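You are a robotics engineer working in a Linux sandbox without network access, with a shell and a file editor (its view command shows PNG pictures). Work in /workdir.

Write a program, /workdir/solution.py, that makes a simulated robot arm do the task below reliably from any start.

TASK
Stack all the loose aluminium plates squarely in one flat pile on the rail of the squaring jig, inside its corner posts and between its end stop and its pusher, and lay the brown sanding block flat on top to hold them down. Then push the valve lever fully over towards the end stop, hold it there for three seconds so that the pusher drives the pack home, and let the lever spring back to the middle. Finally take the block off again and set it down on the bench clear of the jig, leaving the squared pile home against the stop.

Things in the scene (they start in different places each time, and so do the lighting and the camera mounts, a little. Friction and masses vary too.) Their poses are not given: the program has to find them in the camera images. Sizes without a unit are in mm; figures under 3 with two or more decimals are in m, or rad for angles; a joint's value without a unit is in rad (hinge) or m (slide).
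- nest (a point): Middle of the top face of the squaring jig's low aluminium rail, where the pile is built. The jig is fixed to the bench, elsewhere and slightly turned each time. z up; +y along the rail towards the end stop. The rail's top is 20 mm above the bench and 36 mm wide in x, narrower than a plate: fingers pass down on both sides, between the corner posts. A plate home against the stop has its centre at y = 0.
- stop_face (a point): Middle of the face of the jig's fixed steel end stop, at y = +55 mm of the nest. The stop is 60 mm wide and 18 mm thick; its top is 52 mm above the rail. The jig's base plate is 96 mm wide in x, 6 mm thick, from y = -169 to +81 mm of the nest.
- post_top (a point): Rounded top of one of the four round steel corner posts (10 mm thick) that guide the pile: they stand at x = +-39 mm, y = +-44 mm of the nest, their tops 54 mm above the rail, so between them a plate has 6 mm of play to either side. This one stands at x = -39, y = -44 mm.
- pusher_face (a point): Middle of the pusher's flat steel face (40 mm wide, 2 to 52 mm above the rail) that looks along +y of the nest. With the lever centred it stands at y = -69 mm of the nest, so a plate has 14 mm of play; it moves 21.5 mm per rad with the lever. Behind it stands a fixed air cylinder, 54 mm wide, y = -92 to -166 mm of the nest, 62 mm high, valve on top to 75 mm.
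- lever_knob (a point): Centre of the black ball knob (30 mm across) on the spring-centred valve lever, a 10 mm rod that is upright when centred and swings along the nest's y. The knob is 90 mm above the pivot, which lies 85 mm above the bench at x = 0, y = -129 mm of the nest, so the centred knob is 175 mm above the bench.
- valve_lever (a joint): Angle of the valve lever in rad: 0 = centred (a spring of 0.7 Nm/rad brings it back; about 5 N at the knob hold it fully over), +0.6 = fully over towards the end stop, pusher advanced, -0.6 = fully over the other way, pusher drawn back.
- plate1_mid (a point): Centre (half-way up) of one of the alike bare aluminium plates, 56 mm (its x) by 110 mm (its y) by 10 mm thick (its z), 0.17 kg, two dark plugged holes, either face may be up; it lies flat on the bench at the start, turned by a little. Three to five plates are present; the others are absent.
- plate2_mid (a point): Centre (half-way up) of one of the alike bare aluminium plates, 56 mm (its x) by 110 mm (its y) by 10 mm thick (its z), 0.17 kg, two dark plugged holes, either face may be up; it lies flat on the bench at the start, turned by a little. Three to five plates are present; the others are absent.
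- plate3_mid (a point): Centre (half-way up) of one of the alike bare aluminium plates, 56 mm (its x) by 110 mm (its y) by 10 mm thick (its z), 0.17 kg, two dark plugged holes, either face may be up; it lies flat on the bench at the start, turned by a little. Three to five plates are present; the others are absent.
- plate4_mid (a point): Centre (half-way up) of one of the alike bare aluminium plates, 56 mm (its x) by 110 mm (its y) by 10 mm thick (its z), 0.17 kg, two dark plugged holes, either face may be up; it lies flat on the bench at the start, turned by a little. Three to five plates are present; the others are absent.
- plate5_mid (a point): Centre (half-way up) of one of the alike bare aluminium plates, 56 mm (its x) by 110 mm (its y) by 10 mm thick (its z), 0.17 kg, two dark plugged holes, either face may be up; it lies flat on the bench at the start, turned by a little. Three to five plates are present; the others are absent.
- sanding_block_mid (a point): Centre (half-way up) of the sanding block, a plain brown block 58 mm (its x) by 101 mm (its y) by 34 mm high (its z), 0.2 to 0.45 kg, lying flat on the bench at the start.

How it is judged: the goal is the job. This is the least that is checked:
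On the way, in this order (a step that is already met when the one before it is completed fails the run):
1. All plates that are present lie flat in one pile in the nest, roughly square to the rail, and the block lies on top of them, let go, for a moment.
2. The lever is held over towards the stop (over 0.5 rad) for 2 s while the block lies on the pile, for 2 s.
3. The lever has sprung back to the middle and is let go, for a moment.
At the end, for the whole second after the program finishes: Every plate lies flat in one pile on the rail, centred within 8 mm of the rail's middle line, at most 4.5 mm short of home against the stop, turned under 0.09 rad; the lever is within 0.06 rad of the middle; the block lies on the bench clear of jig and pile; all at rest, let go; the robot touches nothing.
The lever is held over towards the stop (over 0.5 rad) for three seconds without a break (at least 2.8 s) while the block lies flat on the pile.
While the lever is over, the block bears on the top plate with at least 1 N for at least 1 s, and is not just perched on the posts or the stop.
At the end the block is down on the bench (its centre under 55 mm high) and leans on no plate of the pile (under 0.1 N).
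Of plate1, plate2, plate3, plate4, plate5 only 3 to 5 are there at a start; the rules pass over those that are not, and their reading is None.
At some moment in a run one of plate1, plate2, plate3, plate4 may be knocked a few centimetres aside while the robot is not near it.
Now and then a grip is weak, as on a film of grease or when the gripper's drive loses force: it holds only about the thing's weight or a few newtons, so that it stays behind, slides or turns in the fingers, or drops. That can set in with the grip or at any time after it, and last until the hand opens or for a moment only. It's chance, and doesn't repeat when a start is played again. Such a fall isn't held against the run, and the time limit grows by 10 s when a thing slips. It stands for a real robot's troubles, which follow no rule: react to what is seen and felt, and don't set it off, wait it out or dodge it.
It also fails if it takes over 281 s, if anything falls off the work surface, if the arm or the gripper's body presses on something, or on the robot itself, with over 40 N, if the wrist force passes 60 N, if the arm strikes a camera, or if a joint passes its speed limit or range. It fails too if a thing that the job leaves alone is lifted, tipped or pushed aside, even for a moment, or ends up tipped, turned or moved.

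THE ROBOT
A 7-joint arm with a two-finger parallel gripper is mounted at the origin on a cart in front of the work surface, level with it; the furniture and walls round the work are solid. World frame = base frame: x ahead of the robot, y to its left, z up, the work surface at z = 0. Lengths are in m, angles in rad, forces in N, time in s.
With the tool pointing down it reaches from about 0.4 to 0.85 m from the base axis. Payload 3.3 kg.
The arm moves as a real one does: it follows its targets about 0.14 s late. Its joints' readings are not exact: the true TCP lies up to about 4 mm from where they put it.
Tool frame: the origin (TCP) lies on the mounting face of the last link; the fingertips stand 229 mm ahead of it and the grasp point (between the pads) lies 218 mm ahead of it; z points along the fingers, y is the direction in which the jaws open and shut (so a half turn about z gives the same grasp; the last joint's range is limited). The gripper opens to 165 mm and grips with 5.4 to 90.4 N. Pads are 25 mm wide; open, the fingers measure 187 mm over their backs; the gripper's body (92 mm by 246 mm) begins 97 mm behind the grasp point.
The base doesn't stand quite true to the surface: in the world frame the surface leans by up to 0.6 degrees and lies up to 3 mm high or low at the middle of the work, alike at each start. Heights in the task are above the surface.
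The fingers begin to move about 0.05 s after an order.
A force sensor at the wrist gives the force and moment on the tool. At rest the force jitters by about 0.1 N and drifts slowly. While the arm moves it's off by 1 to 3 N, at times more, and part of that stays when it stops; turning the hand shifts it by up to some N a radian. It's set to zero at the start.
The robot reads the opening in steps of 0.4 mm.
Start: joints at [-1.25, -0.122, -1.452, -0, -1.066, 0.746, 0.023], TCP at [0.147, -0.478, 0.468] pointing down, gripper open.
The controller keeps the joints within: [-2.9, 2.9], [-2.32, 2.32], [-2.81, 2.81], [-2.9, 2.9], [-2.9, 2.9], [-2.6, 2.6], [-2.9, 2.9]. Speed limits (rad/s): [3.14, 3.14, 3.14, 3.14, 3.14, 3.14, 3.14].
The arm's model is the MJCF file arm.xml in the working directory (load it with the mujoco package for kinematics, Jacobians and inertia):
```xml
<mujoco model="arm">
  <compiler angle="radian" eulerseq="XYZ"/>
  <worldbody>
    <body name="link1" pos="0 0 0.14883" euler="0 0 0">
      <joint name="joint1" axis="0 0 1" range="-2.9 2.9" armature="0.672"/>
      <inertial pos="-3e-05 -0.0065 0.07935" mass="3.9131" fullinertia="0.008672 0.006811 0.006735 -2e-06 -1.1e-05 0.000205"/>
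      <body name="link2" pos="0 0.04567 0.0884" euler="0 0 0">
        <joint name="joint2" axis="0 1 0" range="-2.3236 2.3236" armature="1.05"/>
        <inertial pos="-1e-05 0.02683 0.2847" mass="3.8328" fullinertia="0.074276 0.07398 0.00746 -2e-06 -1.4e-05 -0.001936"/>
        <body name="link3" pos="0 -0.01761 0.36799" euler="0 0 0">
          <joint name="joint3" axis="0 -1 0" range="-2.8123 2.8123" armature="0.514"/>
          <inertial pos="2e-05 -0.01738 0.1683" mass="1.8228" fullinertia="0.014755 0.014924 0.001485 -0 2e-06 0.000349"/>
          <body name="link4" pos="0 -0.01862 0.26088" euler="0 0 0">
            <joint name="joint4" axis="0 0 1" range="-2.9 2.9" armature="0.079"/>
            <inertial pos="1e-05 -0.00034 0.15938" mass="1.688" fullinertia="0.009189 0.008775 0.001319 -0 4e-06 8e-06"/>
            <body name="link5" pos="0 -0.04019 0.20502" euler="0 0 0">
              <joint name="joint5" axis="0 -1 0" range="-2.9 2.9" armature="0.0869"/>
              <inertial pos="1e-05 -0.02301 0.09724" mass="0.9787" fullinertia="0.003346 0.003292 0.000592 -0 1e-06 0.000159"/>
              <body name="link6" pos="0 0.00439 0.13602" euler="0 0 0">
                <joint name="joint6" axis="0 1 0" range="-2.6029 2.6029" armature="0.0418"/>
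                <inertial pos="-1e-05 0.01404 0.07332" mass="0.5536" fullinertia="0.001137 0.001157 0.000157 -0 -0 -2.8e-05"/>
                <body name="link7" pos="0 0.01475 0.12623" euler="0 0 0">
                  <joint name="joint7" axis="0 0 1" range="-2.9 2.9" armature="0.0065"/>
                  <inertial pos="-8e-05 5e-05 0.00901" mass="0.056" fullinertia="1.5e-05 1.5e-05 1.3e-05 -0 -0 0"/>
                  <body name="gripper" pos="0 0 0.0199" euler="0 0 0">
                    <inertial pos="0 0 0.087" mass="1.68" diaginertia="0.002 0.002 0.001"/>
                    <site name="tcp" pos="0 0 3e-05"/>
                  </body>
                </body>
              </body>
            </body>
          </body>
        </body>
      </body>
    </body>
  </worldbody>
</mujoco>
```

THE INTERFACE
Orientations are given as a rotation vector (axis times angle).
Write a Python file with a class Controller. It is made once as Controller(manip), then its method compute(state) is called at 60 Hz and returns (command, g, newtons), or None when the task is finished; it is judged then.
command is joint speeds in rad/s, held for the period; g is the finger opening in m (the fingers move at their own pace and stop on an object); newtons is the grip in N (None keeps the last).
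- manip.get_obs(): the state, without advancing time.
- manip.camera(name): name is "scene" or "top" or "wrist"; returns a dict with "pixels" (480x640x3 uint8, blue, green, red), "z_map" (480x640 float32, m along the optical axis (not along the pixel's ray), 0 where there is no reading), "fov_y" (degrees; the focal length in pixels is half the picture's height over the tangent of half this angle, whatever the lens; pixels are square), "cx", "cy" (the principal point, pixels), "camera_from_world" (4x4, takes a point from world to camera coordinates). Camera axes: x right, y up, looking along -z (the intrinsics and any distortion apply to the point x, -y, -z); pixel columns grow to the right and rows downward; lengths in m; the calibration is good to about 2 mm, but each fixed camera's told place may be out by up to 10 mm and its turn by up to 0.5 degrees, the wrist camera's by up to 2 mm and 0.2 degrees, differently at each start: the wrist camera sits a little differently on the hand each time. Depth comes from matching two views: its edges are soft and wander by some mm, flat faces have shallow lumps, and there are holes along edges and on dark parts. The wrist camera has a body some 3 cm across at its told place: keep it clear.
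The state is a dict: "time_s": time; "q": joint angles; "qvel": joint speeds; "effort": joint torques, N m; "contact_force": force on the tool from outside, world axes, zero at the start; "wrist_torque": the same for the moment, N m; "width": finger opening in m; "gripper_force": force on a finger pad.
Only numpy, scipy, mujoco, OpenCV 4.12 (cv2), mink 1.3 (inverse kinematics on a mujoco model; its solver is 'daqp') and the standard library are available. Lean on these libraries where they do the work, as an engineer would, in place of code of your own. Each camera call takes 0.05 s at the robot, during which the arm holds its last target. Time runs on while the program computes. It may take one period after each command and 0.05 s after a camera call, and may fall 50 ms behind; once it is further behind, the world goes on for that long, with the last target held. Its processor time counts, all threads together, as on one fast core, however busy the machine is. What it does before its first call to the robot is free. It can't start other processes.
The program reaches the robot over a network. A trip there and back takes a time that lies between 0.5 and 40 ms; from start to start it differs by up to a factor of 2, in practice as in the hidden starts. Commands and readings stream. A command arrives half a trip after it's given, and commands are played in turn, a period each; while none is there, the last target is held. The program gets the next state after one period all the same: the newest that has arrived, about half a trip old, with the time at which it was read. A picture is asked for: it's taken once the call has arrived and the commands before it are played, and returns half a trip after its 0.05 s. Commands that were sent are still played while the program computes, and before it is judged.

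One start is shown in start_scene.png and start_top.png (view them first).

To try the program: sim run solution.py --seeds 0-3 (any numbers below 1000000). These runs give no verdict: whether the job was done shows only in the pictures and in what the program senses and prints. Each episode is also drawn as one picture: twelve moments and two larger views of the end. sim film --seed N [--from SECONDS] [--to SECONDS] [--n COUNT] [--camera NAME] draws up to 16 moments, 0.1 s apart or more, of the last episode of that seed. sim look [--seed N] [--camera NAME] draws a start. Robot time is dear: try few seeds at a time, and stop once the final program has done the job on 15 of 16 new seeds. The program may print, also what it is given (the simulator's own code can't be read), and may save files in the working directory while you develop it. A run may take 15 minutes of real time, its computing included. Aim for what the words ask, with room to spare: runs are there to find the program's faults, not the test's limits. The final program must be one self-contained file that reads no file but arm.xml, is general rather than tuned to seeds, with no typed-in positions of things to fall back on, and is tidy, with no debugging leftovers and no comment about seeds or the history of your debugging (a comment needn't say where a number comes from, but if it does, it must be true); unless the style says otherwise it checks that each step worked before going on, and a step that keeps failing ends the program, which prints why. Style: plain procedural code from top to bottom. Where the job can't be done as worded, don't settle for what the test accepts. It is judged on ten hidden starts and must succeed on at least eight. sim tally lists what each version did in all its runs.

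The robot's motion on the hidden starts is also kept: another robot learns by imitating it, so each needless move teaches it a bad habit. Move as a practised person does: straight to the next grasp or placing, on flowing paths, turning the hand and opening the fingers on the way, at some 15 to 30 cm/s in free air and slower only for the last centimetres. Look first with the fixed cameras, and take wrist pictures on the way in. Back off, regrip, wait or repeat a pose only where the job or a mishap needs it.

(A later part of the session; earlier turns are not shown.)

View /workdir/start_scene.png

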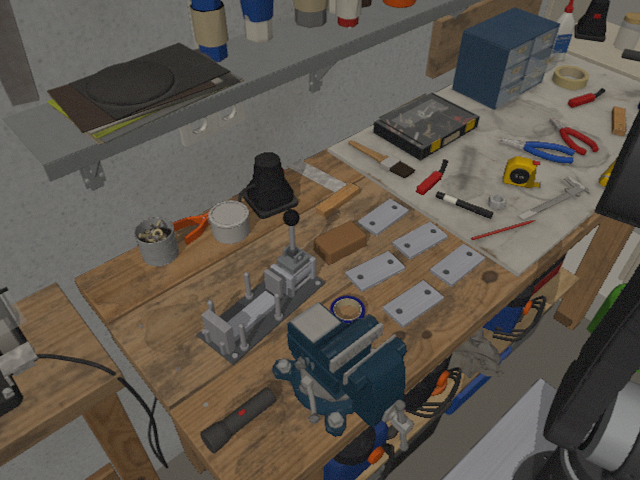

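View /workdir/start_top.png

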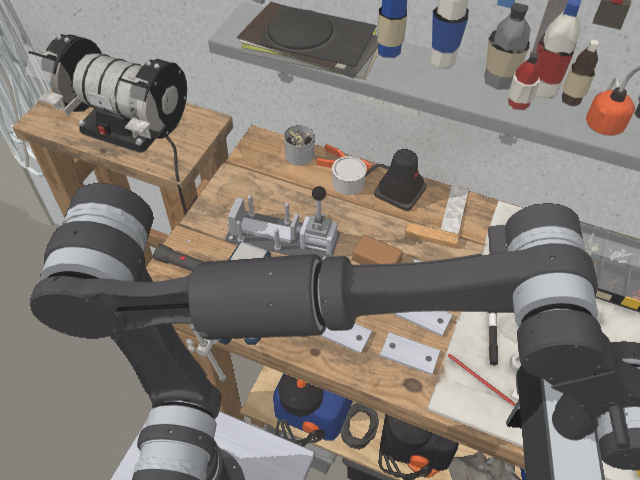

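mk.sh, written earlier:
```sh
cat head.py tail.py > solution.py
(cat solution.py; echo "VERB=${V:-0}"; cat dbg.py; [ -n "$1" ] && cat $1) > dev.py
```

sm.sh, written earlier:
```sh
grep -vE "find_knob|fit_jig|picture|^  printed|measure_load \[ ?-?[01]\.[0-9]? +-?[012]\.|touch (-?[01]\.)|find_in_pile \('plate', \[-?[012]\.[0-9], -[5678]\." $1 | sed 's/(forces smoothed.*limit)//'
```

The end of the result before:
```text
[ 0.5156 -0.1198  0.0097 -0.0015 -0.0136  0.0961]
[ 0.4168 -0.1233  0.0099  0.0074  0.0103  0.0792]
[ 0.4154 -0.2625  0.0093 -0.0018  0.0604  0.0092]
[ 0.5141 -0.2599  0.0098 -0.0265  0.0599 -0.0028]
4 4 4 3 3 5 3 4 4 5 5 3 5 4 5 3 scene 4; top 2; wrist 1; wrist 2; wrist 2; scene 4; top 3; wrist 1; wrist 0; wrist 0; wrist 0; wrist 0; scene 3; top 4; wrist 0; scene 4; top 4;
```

```bash
cd /workdir; awk 'length>120{print FILENAME": "FNR}' solution.py; sim run solution.py --seeds 200-207 | sed 's/(forces smoothed.*limit)//' | grep -v printed
```

```text
seed 200: ran (52.85 s, 0.24 s of it while the program computed)
  peaks : {'wrist_N': 33.35, 'joint_speed': 0.49}
    found the jig, the block and 4 plates
    22.1 s: the hand ran into something
    4 plates are stacked
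    done: the pile is home and the block is on the bench
seed 201: ran (44.82 s, 0.24 s of it while the program computed)
  peaks : {'wrist_N': 12.55, 'joint_speed': 0.49}
    found the jig, the block and 3 plates
    3 plates are stacked
    done: the pile is home and the block is on the bench
seed 202: ran (46.01 s, 0.22 s of it while the program computed)
  peaks : {'wrist_N': 10.19, 'joint_speed': 0.48}
    found the jig, the block and 3 plates
    19.0 s: the plate slipped out of the fingers
    3 plates are stacked
    done: the pile is home and the block is on the bench
seed 203: ran (51.73 s, 0.21 s of it while the program computed)
  peaks : {'wrist_N': 11.21, 'joint_speed': 0.49}
    found the jig, the block and 4 plates
    4 plates are stacked
    done: the pile is home and the block is on the bench
seed 204: ran (64.13 s, 0.38 s of it while the program computed)
  peaks : {'wrist_N': 11.12, 'joint_speed': 0.5}
    found the jig, the block and 5 plates
    12.5 s: the plate slipped out of the fingers
    5 plates are stacked
    done: the pile is home and the block is on the bench
seed 205: ran (44.15 s, 0.22 s of it while the program computed)
  peaks : {'wrist_N': 10.79, 'joint_speed': 0.44}
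    found the jig, the block and 3 plates
    3 plates are stacked
    done: the pile is home and the block is on the bench
seed 206: ran (52.75 s, 0.2 s of it while the program computed)
  peaks : {'wrist_N': 11.48, 'joint_speed': 0.49}
    found the jig, the block and 4 plates
    4 plates are stacked
    33.7 s: the block slipped out of the fingers
    done: the pile is home and the block is on the bench
seed 207: ran (58.22 s, 0.24 s of it while the program computed)
  peaks : {'wrist_N': 13.98, 'joint_speed': 0.5}
    found the jig, the block and 5 plates
    5 plates are stacked
    done: the pile is home and the block is on the bench
seed 200 drawn, picture: /workdir/pics/film_71_200.png
seed 201 drawn, picture: /workdir/pics/film_71_201.png
seed 202 drawn, picture: /workdir/pics/film_71_202.png
seed 203 drawn, picture: /workdir/pics/film_71_203.png
seed 204 drawn, picture: /workdir/pics/film_71_204.png
seed 205 drawn, picture: /workdir/pics/film_71_205.png
seed 206 drawn, picture: /workdir/pics/film_71_206.png
seed 207 drawn, picture: /workdir/pics/film_71_207.png
8 run
```

```bash
cd /workdir; sim film --seed 200 --from 21.2 --to 23.4 --n 12 --camera scene;  sim film --seed 200 --from 21.2 --to 23.4 --n 12 --camera wrist
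```

```text
picture: /workdir/pics/part_3_200.png
picture: /workdir/pics/part_4_200.png
```

View /workdir/pics/part_3_200.png

View /workdir/pics/part_4_200.png

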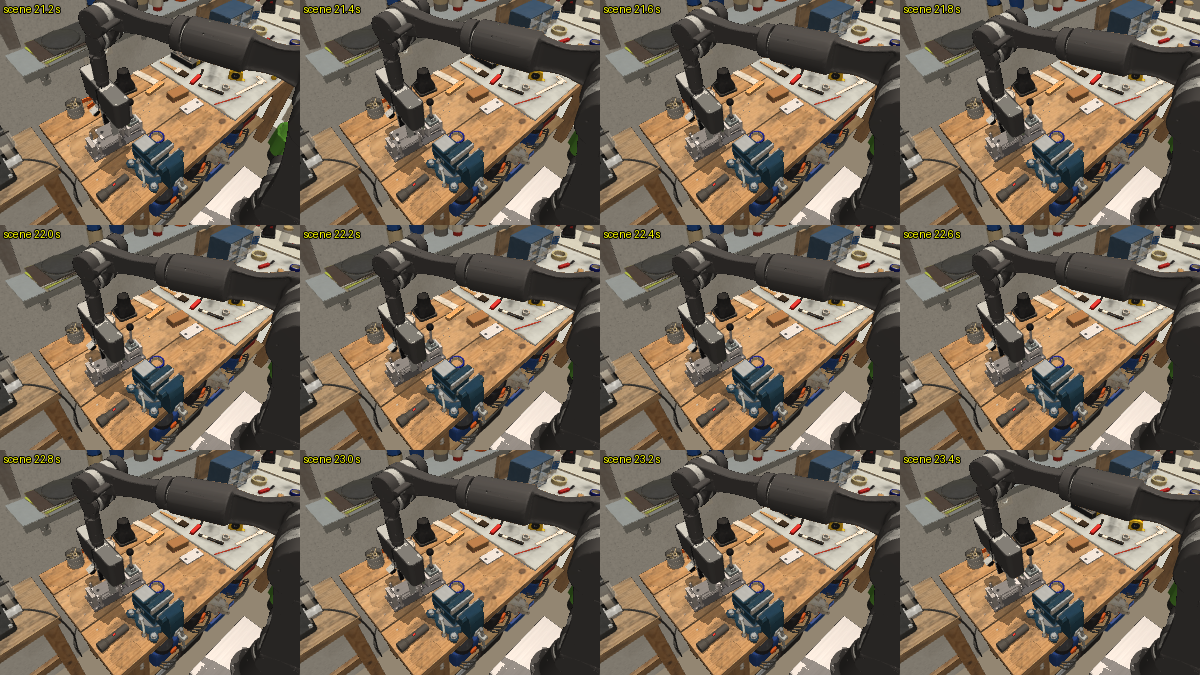

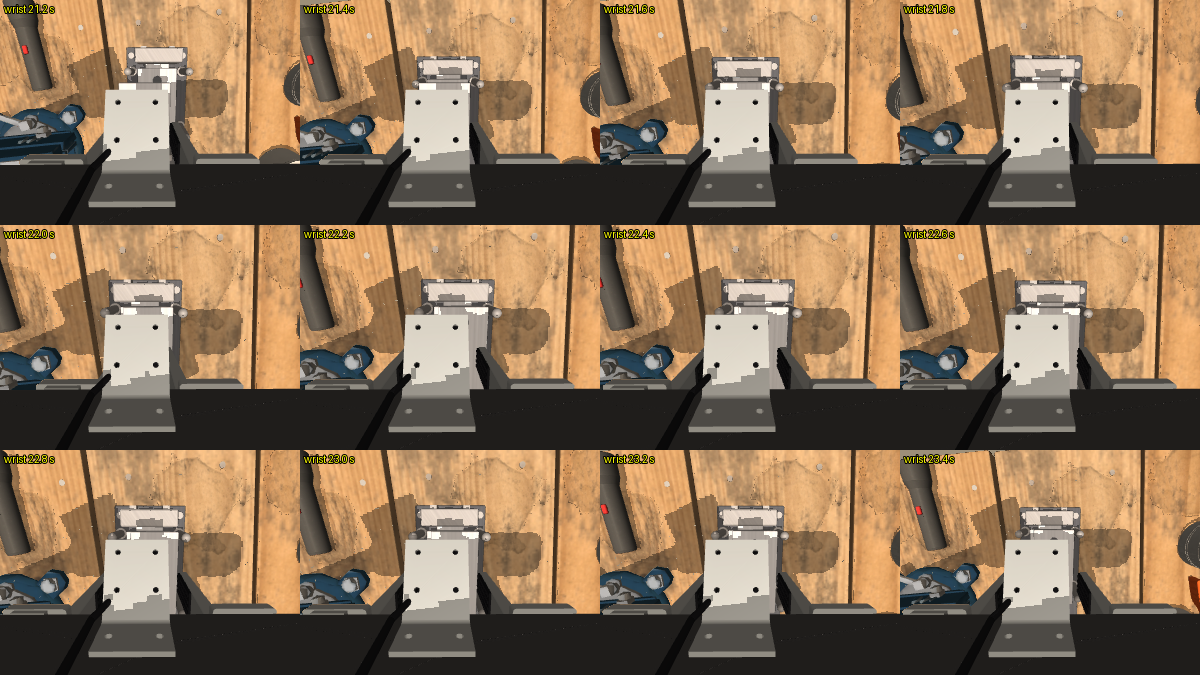

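```bash
cd /workdir && ls && cat solution.py
```

```bash
cd /workdir && sim tally | tail -30; cat sm.sh mk.sh
```

```text
arm.xml
d
dbg.py
dev.py
ed.py
head.py
i1.py
i2.py
i3.py
i4.py
inj.py
lg.py
mk.sh
o.txt
pics
probe.py
probe2.py
pv.py
sm.sh
solution.py
sp.py
start_scene.png
start_top.png
t1.py
t2.py
t3.py
t4.py
t5.py
t6.py
tail.py
u.py
"""Stack the plates in the squaring jig, square them with the valve lever, put the block away.

The job is written as generators that yield one arm command per control period; do_job() is the top.

Poses are 4x4 matrices in the robot's frame. A plate's or the block's pose is the middle of its upper
face (x across, y along, z up). The hand's pose is the point between the fingertips, with x across
the jaws, y towards the wrist camera and z up the fingers, so a grasp has the axes of what it holds.
"""
from collections import deque
from itertools import combinations, product
from types import SimpleNamespace

import cv2
import mink
import mujoco
import numpy as np
from scipy.optimize import least_squares
from scipy.spatial.transform import Rotation

cv2.setNumThreads(1)

# "face" is the outline of the upper face as the cameras see it and "bite" how far the fingertips reach
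# below it. A thing is held "ahead" of the fingers by enough for its end to show to the wrist camera.
PLATE = SimpleNamespace(name="plate", size=np.array([0.056, 0.110, 0.010]), face=np.array([0.056, 0.110]),
                        grey=True, bite=0.007, ahead=0.002)
BLOCK = SimpleNamespace(name="block", size=np.array([0.058, 0.101, 0.034]), face=np.array([0.054, 0.099]),
                        grey=False, bite=0.025, ahead=0.005)
HOLE_SIZE, HOLE_PITCH = 0.012, 0.076
UP = np.array([0.0, 0.0, 1.0])

# The jig in the nest's frame; boxes are (centre, half sizes).
RAIL_HEIGHT = 0.020
KNOB, KNOB_RADIUS = np.array([0.0, -0.129, 0.155]), 0.015
LEVER_LENGTH, LEVER_OVER = 0.090, 0.6
POST, POST_RADIUS = np.array([0.039, 0.044, 0.049]), 0.005
JIG_BOXES = np.array([
    [[0, -0.044, -0.017], [0.048, 0.125, 0.003]],   # base plate
    [[0, -0.007, -0.007], [0.018, 0.062, 0.007]],   # rail
    [[0, 0.064, 0.019], [0.030, 0.009, 0.033]],     # end stop
    [[0, -0.074, 0.027], [0.020, 0.005, 0.025]],    # pusher
    [[0, -0.129, 0.014], [0.027, 0.037, 0.028]],    # cylinder
])
PLACE_Y = -0.007        # half-way between the pusher and the stop

PERIOD = 1 / 60
START_JOINTS = np.array([-1.25, -0.122, -1.452, 0.0, -1.066, 0.746, 0.023])     # the servos' first target
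TOOL_IN_HAND = np.array([[0, -1, 0, 0], [-1, 0, 0, 0], [0, 0, -1, 0.229], [0, 0, 0, 1.0]])
SMOOTHING = np.hanning(26)[1:-1] / np.hanning(26).sum()     # rounds the corners of every path
FAST, STEADY, SLOW, CREEP, TURN_RATE = 0.28, 0.14, 0.04, 0.011, 1.9
GRIP, PLAY = 30.0, 0.016        # newtons; how much wider than a thing the jaws open
BUMP, TOUCH = 15.0, 3.5         # sudden change in the wrist force, in free air and when feeling the way

# Heights of the fingertips above the bench.
HOVER = 0.065           # over the things on the bench
ENTRY = 0.096           # a load clears the posts, and the gripper's body passes under the shelf
CARRY = 0.135           # a load clears the vice
HIGH = 0.215            # over the lever
BYPASS = 0.078          # how far to the side the hand passes the lever
LEAN = 0.25             # leaning back by this keeps the gripper's body off the shelf at the lever
TRIES = 6


class Mishap(Exception):
    """A step did not work out and may be tried again."""


class Bump(Mishap):
    """The wrist felt a sudden force."""


class Slip(Mishap):
    """The load has left the fingers."""

    def __init__(self, kind):
        super().__init__(f"the {kind.name} slipped out of the fingers")
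        self.kind = kind


class Failure(Exception):
    """The job cannot be finished."""


# ---------------------------------------------------------------- geometry

def pose_of(x=0.0, y=0.0, z=0.0, roll=0.0, pitch=0.0, yaw=0.0):
    pose = np.eye(4)
    pose[:3, :3] = Rotation.from_euler("XYZ", [roll, pitch, yaw]).as_matrix()
    pose[:3, 3] = x, y, z
    return pose


def vector_of(pose):
    """The inverse of pose_of, with the yaw wrapped round the middle of the last joint's range."""
    roll, pitch, yaw = Rotation.from_matrix(pose[:3, :3]).as_euler("XYZ")
    return np.array([*pose[:3, 3], roll, pitch, (yaw + 1.5 * np.pi) % (2 * np.pi) - 1.5 * np.pi])


def to_world(pose, points):
    return points @ pose[:3, :3].T + pose[:3, 3]


def to_local(pose, points):
    return (points - pose[:3, 3]) @ pose[:3, :3]


def frame_at(origin, normal, along):
    """The pose at origin with z on the normal and y as near to `along` as it can be."""
    across = np.cross(along, normal)
    across /= np.linalg.norm(across)
    pose = np.eye(4)
    pose[:3] = np.column_stack([across, np.cross(normal, across), normal, origin])
    return pose


def facing_forward(pose):
    """The same outline, given a half turn if that brings its y axis nearer the robot's."""
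    return pose if pose[1, 1] >= 0 else pose @ pose_of(yaw=np.pi)


def seated(pose, bench, height):
    """The pose laid parallel to the bench, at a height above it."""
    origin = pose[:3, 3] + UP * (height - to_local(bench, pose[:3, 3])[2])
    return frame_at(origin, bench[:3, 2], pose[:3, 1])


def distance(a, b):
    """Horizontal distance between two poses."""
    return np.linalg.norm(a[:2, 3] - b[:2, 3])


def tilt(pose, normal=UP):
    return np.arccos(np.clip(pose[:3, 2] @ normal, -1, 1))


def box_distance(points, centre, half):
    """Signed distance of points from a box, in two or three dimensions."""
    d = np.abs(points - centre) - half
    return np.linalg.norm(np.maximum(d, 0), axis=-1) + np.minimum(d.max(axis=-1), 0)


def jig_distance(points):
    """Signed distance from the jig (less its lever) of points in the nest's frame."""
    to_post = np.abs(points) - POST
    to_post[:, 2] = np.maximum(points[:, 2] - POST[2], 0)
    posts = np.linalg.norm(to_post, axis=1) - POST_RADIUS
    return np.min([posts] + [box_distance(points, *box) for box in JIG_BOXES], axis=0)


def fit_plane(points, pose, bands, stiffness=0.0):
    """Move a pose's xy plane onto the points in ever narrower bands; stiffness resists tilting."""
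    local = to_local(pose, points)
    middle = local[:, :2].mean(axis=0)
    basis = np.column_stack([local[:, :2] - middle, np.ones(len(local))])
    plane = np.array([0, 0, np.median(local[:, 2])])
    for band in bands:
        near = np.abs(basis @ plane - local[:, 2]) < band
        a, b = basis[near], local[near, 2]
        plane = np.linalg.solve(a.T @ a + np.diag([stiffness * len(a)] * 2 + [0]) + 1e-9 * np.eye(3), a.T @ b)
    normal = pose[:3, :3] @ np.array([-plane[0], -plane[1], 1])
    origin = to_world(pose, np.array([0, 0, plane[2] - plane[:2] @ middle]))
    return frame_at(origin, normal / np.linalg.norm(normal), pose[:3, 1])


# ---------------------------------------------------------------- pictures

def make_view(picture, correction):
    """A picture with its camera's pose, moved by the correction (a pose in the robot's frame)."""
    return SimpleNamespace(
        pixels=picture["pixels"], depth=picture["z_map"], centre=np.array([picture["cx"], picture["cy"]]),
        focal=picture["z_map"].shape[0] / 2 / np.tan(np.radians(picture["fov_y"]) / 2),
        pose=correction @ np.linalg.inv(picture["camera_from_world"]))


def back_project(view, cols, rows, depth):
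    x, y = (cols - view.centre[0]) / view.focal, (rows - view.centre[1]) / view.focal
    return to_world(view.pose, np.stack([x * depth, -y * depth, -depth], axis=-1))


def is_grey(colours):
    blue, green, red = np.moveaxis(colours, -1, 0)
    brightest = np.maximum(np.maximum(blue, green), red)
    return brightest - np.minimum(np.minimum(blue, green), red) < 0.28 * brightest


def cloud(view, step):
    """Points and colours of every step-th pixel that has a depth."""
    rows, cols = step * np.array(np.nonzero(view.depth[::step, ::step]))
    return back_project(view, cols, rows, view.depth[rows, cols]), view.pixels[rows, cols]


def solid_points(view, step, max_jump):
    """The view's points, less the false ones that trail from the edges of things."""
    depth = np.where(view.depth > 0, view.depth, cv2.medianBlur(view.depth, 5))
    sharp = cv2.morphologyEx(depth, cv2.MORPH_GRADIENT, np.ones((3, 3), np.uint8)) < max_jump
    return cloud(SimpleNamespace(**{**vars(view), "depth": depth * sharp}), step)[0]


def sight(view, points):
    """What the camera sees towards the points: positions, colours, and where it has a reading."""
    local = to_local(view.pose, points)
    pixel = np.rint(view.centre + view.focal * local[..., :2] / local[..., 2:] * [-1, 1]).astype(int)
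    inside = np.clip(pixel, 0, np.array(view.depth.shape[::-1]) - 1)
    cols, rows = inside[..., 0], inside[..., 1]
    depth = view.depth[rows, cols]
    seen = to_world(view.pose, local * (depth / -local[..., 2])[..., None])
    return seen, view.pixels[rows, cols], (depth > 0) & (pixel == inside).all(axis=-1)


def grid(half, step):
    """A grid of points in the plane z = 0, centred on the origin."""
    nx, ny = np.rint(np.asarray(half[:2]) / step).astype(int)
    x, y = np.meshgrid(np.arange(-nx, nx + 1) * step, np.arange(-ny, ny + 1) * step)
    return np.stack([x, y, np.zeros_like(x)], axis=-1)


def in_reach(points):
    return (points[..., 0] > 0.25) & (np.hypot(points[..., 0], points[..., 1]) < 0.85)


def find_bench(view):
    """The plane of the wooden bench top, as a pose."""
    points, colours = cloud(view, 6)
    points = points[~is_grey(colours) & in_reach(points) & (np.abs(points[:, 2]) < 0.025)]
    return fit_plane(points, pose_of(*points.mean(axis=0)), (0.010, 0.006, 0.004, 0.003))


def levelling(view):
    """The correction that turns a fixed camera about itself and lifts it so the bench is at z = 0."""
    bench = find_bench(view)
    correction = np.eye(4)
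    correction[:3, :3] = Rotation.align_vectors(UP, bench[:3, 2])[0].as_matrix()
    correction[:3, 3] = view.pose[:3, 3] - to_world(correction, view.pose[:3, 3])
    correction[2, 3] -= to_world(correction, bench[:3, 3])[2]
    return correction


# ---------------------------------------------------------------- finding things

def find_holes(view):
    """Positions of the dark spots of a plugged hole's size on grey metal."""
    shade = cv2.cvtColor(view.pixels, cv2.COLOR_BGR2GRAY)
    width = 2 * int(HOLE_SIZE * view.focal / view.pose[2, 3] * 0.7) + 1
    around = cv2.morphologyEx(cv2.blur(shade, (3, 3)), cv2.MORPH_CLOSE, np.ones((width, width), np.uint8))
    _, _, stats, centres = cv2.connectedComponentsWithStats((shade < 0.72 * around).astype(np.uint8))
    holes = []
    for (left, top, w, h, area), centre in zip(stats[1:], centres[1:]):
        if area < 5 or max(w, h) > width + 2 or area < 0.5 * w * h:
            continue
        patch = np.s_[max(top - 1, 0):top + h + 1, max(left - 1, 0):left + w + 1]
        depths = view.depth[patch][view.depth[patch] > 0]
        if len(depths) and is_grey(view.pixels[patch]).mean() > 0.7:
            depth = np.median(depths)
            hole = back_project(view, *centre, depth)
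            if 0.6 < max(w, h) * depth / view.focal / HOLE_SIZE < 1.5 and in_reach(hole) and -0.01 < hole[2] < 0.2:
                holes.append(hole)
    return holes


def find_plates(view):
    """Poses of the plates that show both their holes, in a flat grey face that ends where it should."""
    def share_on_face(pose, points):
        seen, colours, valid = sight(view, to_world(pose, points))
        return np.sum(valid & is_grey(colours) & (np.abs(to_local(pose, seen)[:, 2]) < 0.005)) / max(valid.sum(), 1)

    face = grid(PLATE.size / 2 - 0.005, 0.003).reshape(-1, 3)
    border = grid(PLATE.size / 2 + 0.012, 0.003).reshape(-1, 3)
    border = border[box_distance(border, 0, PLATE.size / 2) > 0.007]
    plates = []
    for (a, b), roll in product(combinations(find_holes(view), 2), (0, 0.9, -0.9)):
        if abs(np.linalg.norm(a - b) - HOLE_PITCH) > 0.008 or abs(a[2] - b[2]) > 0.06:
            continue
        along = (a - b) / np.linalg.norm(a - b)
        up = UP - along[2] * along
        pose = frame_at((a + b) / 2, up / np.linalg.norm(up), along) @ pose_of(pitch=roll)
        for _ in range(2):
            seen, colours, valid = sight(view, to_world(pose, face))
            metal = valid & is_grey(colours) & (np.linalg.norm(seen - pose[:3, 3], axis=1) < 0.08)
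            if metal.mean() < 0.5:
                break
            pose = fit_plane(seen[metal], pose, (0.02, 0.008, 0.004))
        else:
            share, to_camera = share_on_face(pose, face), view.pose[:3, 3] - pose[:3, 3]
            facing = tilt(pose, to_camera / np.linalg.norm(to_camera)) < 1.15
            if facing and share > 0.85 and share_on_face(pose, border) < 0.55:
                plates.append((share - 0.05 * abs(roll), pose))
    distinct = []
    for _, pose in sorted(plates, key=lambda plate: -plate[0]):
        if all(distance(pose, other) > 0.045 for other in distinct):
            distinct.append(facing_forward(pose))
    return distinct


def find_block(view):
    """Pose of the brown block, or None. If it lies on its side, its "upper" face looks sideways."""
    rows, cols = np.mgrid[:view.depth.shape[0]:2, :view.depth.shape[1]:2]
    points = back_project(view, cols, rows, view.depth[::2, ::2])
    brown = cv2.inRange(cv2.cvtColor(view.pixels[::2, ::2].copy(), cv2.COLOR_BGR2HSV), (6, 100, 25), (20, 190, 255))
    raised = (brown > 0) & (view.depth[::2, ::2] > 0) & (points[..., 2] > 0.02) & (points[..., 2] < 0.16)
    _, labels, stats, _ = cv2.connectedComponentsWithStats(raised.astype(np.uint8))
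    for label in 1 + np.argsort(-stats[1:, 4])[:6]:
        lump = points[labels == label]
        if len(lump) < 40 or not in_reach(lump).all():
            continue
        upper = lump[lump[:, 2] > np.percentile(lump[:, 2], 35)]
        pose = fit_plane(upper, pose_of(*upper.mean(axis=0)), (0.02, 0.008, 0.004, 0.003, 0.003))
        local = to_local(pose, lump)
        face = local[np.abs(local[:, 2]) < 0.004, :2].astype(np.float32)
        (x, y), (w, h), degrees = cv2.minAreaRect(face)
        if 0.025 < min(w, h) < 0.075 and 0.075 < max(w, h) < 0.120:
            pose = facing_forward(pose @ pose_of(x, y, yaw=np.radians(degrees + (90 if w > h else 0))))
            on_side = pose_of(x=-BLOCK.size[2] / 2, z=-BLOCK.size[0] / 2, pitch=-np.pi / 2)
            return pose @ on_side if min(w, h) < 0.042 and pose[2, 3] > 0.048 else pose
    return None


def fit_face(view, kind, guess, reach, turn=0.12):
    """Fit the outline of a thing's upper face within `reach` of a guess; None if it is not there.

    Parts that something nearer hides count neither way, so the end that shows past the hand is enough.
    """
    half, step, rim = kind.face / 2, 0.001, 0.006
    seen, colours, valid = sight(view, to_world(guess, grid(half + reach / 2, 2 * step)))
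    face = valid & (is_grey(colours) == kind.grey) & (np.abs(to_local(guess, seen)[..., 2]) < 0.009)
    if face.sum() < 30:
< truncated lines 356-961 >
...= [pose_of(job.last_seen[0, 3] + dx, job.last_seen[1, 3] + dy)
              for dx, dy in ((0, 0), (0, 0.08), (0, -0.08), (-0.1, 0), (0.1, 0))]
    reason = "is nowhere to be seen"
    for spot in nearby[:1] + around[:1] + seen + job.leads[::-1] + around[1:] + [job.nest]:
        view = yield from look_down_at(rob, job, spot)
        if is_in_place(job, view):
            return None
        points = solid_points(view, 2, 0.012)
        heights = to_local(job.bench, points)[:, 2]
        points = points[(heights > 0.004) & (heights < 0.2)]
        points = np.vstack([points, lever_points(job.nest), job.clutter[job.clutter[:, 2] > 0.1]])
        for pose in candidates(job, view, kind, spot, seen):
            grasp = plan_grasp(job, kind, pose, points)
            if grasp:
                job.loose = [other for other in job.loose if distance(other, pose) > 0.04]
                job.last_seen = pose
                return grasp
            reason = "lies where the fingers cannot get at it"
    raise Failure(f"the {kind.name} {reason}")


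def pick_from_anywhere(rob, job, kind, grasp):
    """Come down from high up to a planned grasp, grip, and lift out as far as the surroundings need."""
    rob.opening, job.plain_pick = grasp.opening, False
    high, low, near = way_down(job, grasp.hand)
    for stop, speed in ((high, FAST), (low, FAST), (near, STEADY)):
        yield from move(rob, stop, speed)
    yield from arrive(rob, within=0.02)
    yield from close_on(rob, kind, grasp)
    yield from move(rob, near, STEADY / 2)
    if not grasp.square or abs(near[5]) > 0.6 or to_local(job.nest, near[:3])[1] > KNOB[1] - 0.12:
        yield from move(rob, low, STEADY)
        yield from move(rob, high, FAST)


def fetch(rob, job, kind, pose):
    """Get a thing squarely into the hand; pose is None if it must be searched for.

    Returns False if there was nothing to fetch because it has turned up in the pile.
    """
    for _ in range(TRIES):
        if pose is not None:
            yield from pick_from_bench(rob, job, kind, pose)
            return True
        grasp = yield from search(rob, job, kind, count_pile if kind is PLATE else is_block_on_pile)
        if grasp is None:
            return False
        yield from pick_from_anywhere(rob, job, kind, grasp)
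        if grasp.square:
            return True
        print(f"setting the {kind.name} down to get a better grip")
        yield from set_on_bench(rob, job, doubt=0.012)
        if tilt(job.last_seen) < 0.05:
            pose = facing_forward(job.last_seen)
    raise Failure(f"no square grip on the {kind.name} can be had")


# ---------------------------------------------------------------- putting down

def lower_and_touch(rob, hand, doubt):
    """Lower the load until it touches, at most `doubt` early; returns how high above `hand` that was."""
    yield from feel_way(rob, [(hand @ pose_of(z=doubt + 0.014), STEADY * 0.8, 8.0),
                              (hand @ pose_of(z=0.003 + min(doubt, 0.003)), SLOW, 5.0),
                              (hand @ pose_of(z=-0.004), CREEP, TOUCH)])
    return to_local(hand, hand_pose(rob)[:3, 3])[2]


def let_go(rob):
    opening, rob.load = rob.load.grasp.opening, None
    yield from set_jaws(rob, opening)


def set_on_bench(rob, job, doubt):
    """Put the load down on a free part of the bench and lift the hand off it."""
    kind, grasp = rob.load.kind, rob.load.grasp
    hand = free_place(rob, job, kind, grasp)
    if rob.goal[2] > CARRY + 0.02:
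        for stop in way_down(job, hand)[:2]:
            yield from move(rob, stop, FAST)
    yield from move(rob, hand @ pose_of(z=max(0.05, doubt + 0.02)), FAST)
    early = yield from lower_and_touch(rob, hand, doubt)
    job.last_seen = hand @ grasp.held
    yield from let_go(rob)
    yield from move(rob, hand @ pose_of(z=HOVER), STEADY)
    if early > 0.008:
        raise Mishap(f"the {kind.name} touched down early and may not lie flat")


def put_in_nest(rob, job):
    """Carry the load past the lever and lay it on the pile."""
    kind, held = rob.load.kind, rob.load.grasp.held
    far, near = beside_lever(job)
    if rob.goal[2] > CARRY + 0.02:
        yield from move(rob, at_height(near, HIGH), FAST)
    else:
        yield from move(rob, far, FAST)
        yield from move(rob, near, FAST)
    yield from move(rob, 0.2 * vector_of(near) + 0.8 * vector_of(by_jig(job, 0, PLACE_Y, ENTRY)), FAST * 0.7)
    job.at_nest, job.plain_pick = True, False

    view = wrist_view(rob)
    job.bench = find_bench(view)
    if not job.nest_measured:
        nest, share = fit_jig(cloud(view, 3)[0], seated(job.nest, job.bench, RAIL_HEIGHT), (0.003, 0.001))
        if share < 0.8:
            raise Mishap("the wrist camera does not make out the jig")
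        job.nest, job.nest_measured = nest, True
    if not is_pile_bare(job, view) and not count_pile(job, view):
        job.leads.append(job.nest)
        raise Mishap("something lies askew in the nest")
    sag, slide = measure_load(view, kind, held) or (np.inf, 0.0)
    if abs(sag) > kind.size[2] / 4 + 0.008 or abs(slide) > 0.015:
        raise Mishap(f"the {kind.name} has shifted in the fingers")
    doubt = max(abs(sag) - 0.002, 0.0)

    hand = job.nest @ pose_of(y=PLACE_Y - slide, z=pile_height(job) + kind.size[2]) @ np.linalg.inv(held)
    entry = hand @ pose_of(z=ENTRY + doubt - RAIL_HEIGHT - to_local(job.nest, hand[:3, 3])[2])
    yield from move(rob, entry, STEADY)
    early = yield from lower_and_touch(rob, hand, doubt)
    if early > kind.bite + 0.002:
        raise Mishap(f"the {kind.name} caught on the jig")
    job.last_seen = job.nest
    yield from let_go(rob)


# ---------------------------------------------------------------- the steps of the job

def take_stock(rob, job):
    """With the hand in the nest on a plate not yet counted, see where the other plates are and how many."""
    job.loose = loose_plates(rob, job, "scene")
    count = job.piled + 1 + sum(lies_flat(PLATE, pose) for pose in job.loose)
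    if job.piled + 1 + len(job.loose) < job.total:
        job.leads += [pose for pose in loose_plates(rob, job, "top")
                      if all(distance(pose, other) > 0.04 for other in job.loose)]
        if not job.leads:       # neither camera sees more and nothing has been dropped
            job.total = job.piled + 1 + len(job.loose)
    job.total = max(job.total, count)


def stack_plate(rob, job):
    """Bring one more plate onto the pile."""
    here = hand_pose(rob)
    easy = (pose for pose in sorted(job.loose, key=lambda pose: distance(pose, here)) if is_easy(job, PLATE, pose))
    pose = None if job.searching else next(easy, None)
    if pose is None and not job.searching:
        job.last_seen = (job.loose + job.leads[::-1] + job.spots)[0]
    if not (yield from fetch(rob, job, PLATE, pose)):
        return
    yield from put_in_nest(rob, job)
    take_stock(rob, job)
    yield from leave_nest(rob, job)
    if not count_pile(job, wrist_view(rob)):
        raise Mishap("the plate does not lie square on the pile")


def block_on_pile(job, view):
    """Pose of the block, which must lie flat on the pile."""
    pose = find_in_pile(job, view, BLOCK, pile_height(job) + BLOCK.size[2])
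    if pose is None:
        raise Mishap("the block does not lie flat on the pile")
    return frame_at(pose[:3, 3], job.nest[:3, 2], pose[:3, 1])


def at_knob(job, angle, gap=0.0):
    """Hand pose with the edge of the shut fingers `gap` behind the knob at a lever angle."""
    y = KNOB[1] + LEVER_LENGTH * np.sin(angle) - KNOB_RADIUS - 0.0125 - gap
    z = KNOB[2] - LEVER_LENGTH * (1 - np.cos(angle))
    return job.nest @ pose_of(0, y, z, pitch=-LEAN) @ pose_of(z=-0.010)


def work_lever(rob, job):
    """Push the lever over to its stop, hold it there and let it spring back between the opening fingers."""
    behind = at_knob(job, 0.0, gap=0.010)
    rob.opening = BLOCK.size[0] + PLAY
    if job.at_nest:
        yield from move(rob, by_jig(job, 0, PLACE_Y, ENTRY, -LEAN / 2), STEADY)
        yield from move(rob, at_knob(job, 0.0, gap=-0.07), FAST)
    else:
        yield from rise_high(rob, job)
        yield from move(rob, at_height(behind, HIGH), FAST)
    yield from move(rob, behind, FAST * 0.7)
    job.at_nest = False
    yield from arrive(rob, within=0.012)
    rob.opening = 0.0
    yield from wait(rob, 0.1)
    job.block = block_on_pile(job, wrist_view(rob))

    for angle in np.linspace(0, LEVER_OVER - 0.07, 6):
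        yield from move(rob, at_knob(job, angle), 0.07)
    stopped = yield from feel_way(rob, [(at_knob(job, LEVER_OVER - 0.04), CREEP, 8.0),
                                        (at_knob(job, LEVER_OVER + 0.13), CREEP, TOUCH)])
    travel = to_local(at_knob(job, LEVER_OVER), hand_pose(rob)[:3, 3])[1]
    if not stopped or travel < -0.004:
        raise Mishap("the lever did not come up against its stop")
    start = rob.state["time_s"]
    job.block = block_on_pile(job, wrist_view(rob))
    while rob.state["time_s"] < start + 3.0:
        yield from tick(rob)
    pushing = rob.state["contact_force"]
    rob.force_limit = 2 * BUMP
    yield from set_jaws(rob, BLOCK.size[0] + PLAY)
    rob.force_limit = BUMP
    if (rob.state["contact_force"] - pushing) @ job.nest[:3, 1] < 2.5:
        raise Mishap("the lever's spring was not felt to let go")


def square_pile(rob, job):
    """Lay the block on the pile and drive the pack home."""
    if not job.searching:
        job.last_seen = job.block
    easy = not job.searching and is_easy(job, BLOCK, job.block)
    if (yield from fetch(rob, job, BLOCK, job.block if easy else None)):
        yield from put_in_nest(rob, job)
    yield from work_lever(rob, job)


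def check_lever_centred(rob, job):
    """Compare the knob's place in the top camera with that at the start, giving it time to stop swinging."""
    for _ in range(TRIES):
        knob = find_knob(fixed_view(rob, job, "top"), job.centred_knob)
        if knob is not None and abs((knob - job.centred_knob) @ job.nest[:3, 1]) < 0.006:
            return
        yield from wait(rob, 0.3)
    raise Failure("the lever has not sprung back to the middle")


def remove_block(rob, job):
    """Take the block off the pile and put it on the bench."""
    if job.searching:
        job.home = None
        grasp = yield from search(rob, job, BLOCK, is_block_put_away)
        if grasp:
            yield from pick_from_anywhere(rob, job, BLOCK, grasp)
            yield from set_on_bench(rob, job, doubt=0.012)
    else:
        grasp = square_grasp(BLOCK, job.block)
        job.last_seen, job.plain_pick = job.block, True
        yield from move(rob, grasp.hand @ pose_of(y=-0.01, z=0.04, pitch=-LEAN / 3), FAST * 0.7)
        job.at_nest = True
        yield from close_on(rob, BLOCK, grasp)
        if job.centred_knob is not None:
            yield from check_lever_centred(rob, job)
        yield from leave_nest(rob, job)
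        view = wrist_view(rob)
        job.home = is_home(job, view)
        sag, _ = measure_load(view, BLOCK, grasp.held) or (0.03, 0.0)
        yield from set_on_bench(rob, job, doubt=max(abs(sag) - 0.002, 0.0))
    job.block = job.last_seen


def is_home(job, view):
    """Whether the top plate lies square against the stop; None if it does not show."""
    pose = find_in_pile(job, view, PLATE, pile_height(job))
    if pose is None:
        return None
    x, y, _, _, _, yaw = vector_of(np.linalg.inv(job.nest) @ pose)
    return abs(x) < 0.008 and y > -0.003 and abs(yaw) < 0.08


def looks_undisturbed(rob, job):
    """Whether the scene camera, from afar, still shows the top plate about home."""
    for pose in find_plates(fixed_view(rob, job, "scene")):
        _, y, _, _, _, yaw = vector_of(np.linalg.inv(job.scene_nest) @ pose)
        if distance(pose, job.scene_nest) < 0.02:
            return y > -0.0045 and abs(yaw) < 0.08
    return False


def recover(rob, job, mishap):
    """Get the hand empty and free after a mishap, and decide whether things must be searched for."""
    job.searching = True
    rob.force_limit = 2 * BUMP
    if rob.load:
        yield from wait(rob, 0.1)
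        if job.at_nest:
            yield from leave_nest(rob, job)
        rob.force_limit = BUMP
        yield from set_on_bench(rob, job, doubt=0.05)
        return
    rob.goal = SMOOTHING @ np.array(rob.trail)
    rob.opening = max(rob.opening, BLOCK.size[0] + PLAY)
    if isinstance(mishap, Slip):
        here = hand_pose(rob)
        if job.plain_pick and distance(here, job.last_seen) < 0.015 and here[2, 3] < job.last_seen[2, 3] + 0.04:
            job.searching = False       # it stayed behind, and lies where it lay
            if mishap.kind is PLATE:
                job.loose.append(job.last_seen)
            else:
                job.block = job.last_seen
        else:
            job.last_seen = here
            job.leads.append(here)
    if job.searching:
        yield from move(rob, pose_of(*rob.goal) @ pose_of(z=0.012), SLOW)
        yield from wait(rob, 0.3)       # for whatever fell to come to rest
    rob.force_limit = BUMP


def insist(rob, job, step):
    """Run a step, clearing up and trying again after each mishap."""
    job.searching, mishap = False, None
    for _ in range(TRIES):
        try:
            if mishap:
                yield from recover(rob, job, mishap)
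            return (yield from step(rob, job))
        except Mishap as trouble:
            mishap = trouble
            print(f"{rob.state['time_s']:.1f} s: {mishap}")
    raise Failure(f"{step.__name__} keeps failing: {mishap}")


def do_job(rob):
    """The whole job. The squaring is done again if the pile is not found home afterwards."""
    rob.opening = rob.state["width"]
    centre_wrist_camera(rob)
    job = first_look(rob)
    rob.target.update(START_JOINTS)
    rob.posture.set_target(START_JOINTS)
    rob.goal = vector_of(rob.target.get_transform_frame_to_world("tcp", "site").as_matrix() @ TOOL_IN_HAND)
    rob.trail.extend([rob.goal] * len(SMOOTHING))

    while job.piled < job.total:
        yield from insist(rob, job, stack_plate)
    job.loose, job.leads = [], []
    print(f"{job.piled} plates are stacked")
    for _ in range(3):
        yield from insist(rob, job, square_pile)
        yield from insist(rob, job, remove_block)
        yield from arrive(rob)
        if not (job.home and looks_undisturbed(rob, job)):
            job.home = is_home(job, (yield from look_down_at(rob, job, job.nest)))
        if job.home:
            print("done: the pile is home and the block is on the bench")
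            return
    raise Failure("the pile does not stay home against the stop")


class Controller:
    def __init__(self, manip):
        self.robot = make_robot(manip)
        self.commands = do_job(self.robot)

    def compute(self, state):
        self.robot.state = state
        try:
            return next(self.commands, None)
        except Failure as failure:
            print(f"giving up: {failure}")
            return None
```

```text
versions 1-6: 22 runs
version 7, dev.py: 8 runs, on seeds 3-10; peak wrist force 12 N, highest fall 2 mm, largest shift of a thing to be left alone 3 mm
version 8, dev.py: 6 runs, on seeds 3-8; peak wrist force 27 N, highest fall 128 mm, largest shift of a thing to be left alone 19 mm
version 9, dev.py: 2 runs, on seeds 4-5; peak wrist force 21 N, highest fall 43 mm, largest shift of a thing to be left alone 1 mm
version 10, dev.py: 4 runs, on seeds 11-14; peak wrist force 24 N, highest fall 165 mm, largest shift of a thing to be left alone 8 mm
version 11, dev.py: 1 runs, on seeds 7; peak wrist force 22 N, highest fall 0 mm, largest shift of a thing to be left alone 1 mm
version 12, dev.py: 1 runs, on seeds 17; peak wrist force 13 N, highest fall 1 mm, largest shift of a thing to be left alone 1 mm
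version 13, dev.py: 1 runs, on seeds 7; peak wrist force 11 N, highest fall 8 mm, largest shift of a thing to be left alone 1 mm
version 14, dev.py: 8 runs, on seeds 7,17-23; peak wrist force 13 N, highest fall 13 mm, largest shift of a thing to be left alone 1 mm
version 15, solution.py: 8 runs, on seeds 100-107; peak wrist force 13 N, highest fall 0 mm, largest shift of a thing to be left alone 1 mm
version 16, dev.py: 1 runs, on seeds 102; peak wrist force 10 N, highest fall 0 mm, largest shift of a thing to be left alone 1 mm
version 17, dev.py: 1 runs, on seeds 105; peak wrist force 0 N, highest fall 0 mm, largest shift of a thing to be left alone 1 mm
version 18, solution.py as it stands: 8 runs, on seeds 200-207; peak wrist force 33 N, highest fall 48 mm, largest shift of a thing to be left alone 1 mm
grep -vE "find_knob|fit_jig|picture|^  printed|measure_load \[ ?-?[01]\.[0-9]? +-?[012]\.|touch (-?[01]\.)|find_in_pile \('plate', \[-?[012]\.[0-9], -[5678]\." $1 | sed 's/(forces smoothed.*limit)//'
cat head.py tail.py > solution.py
(cat solution.py; echo "VERB=${V:-0}"; cat dbg.py; [ -n "$1" ] && cat $1) > dev.py
```

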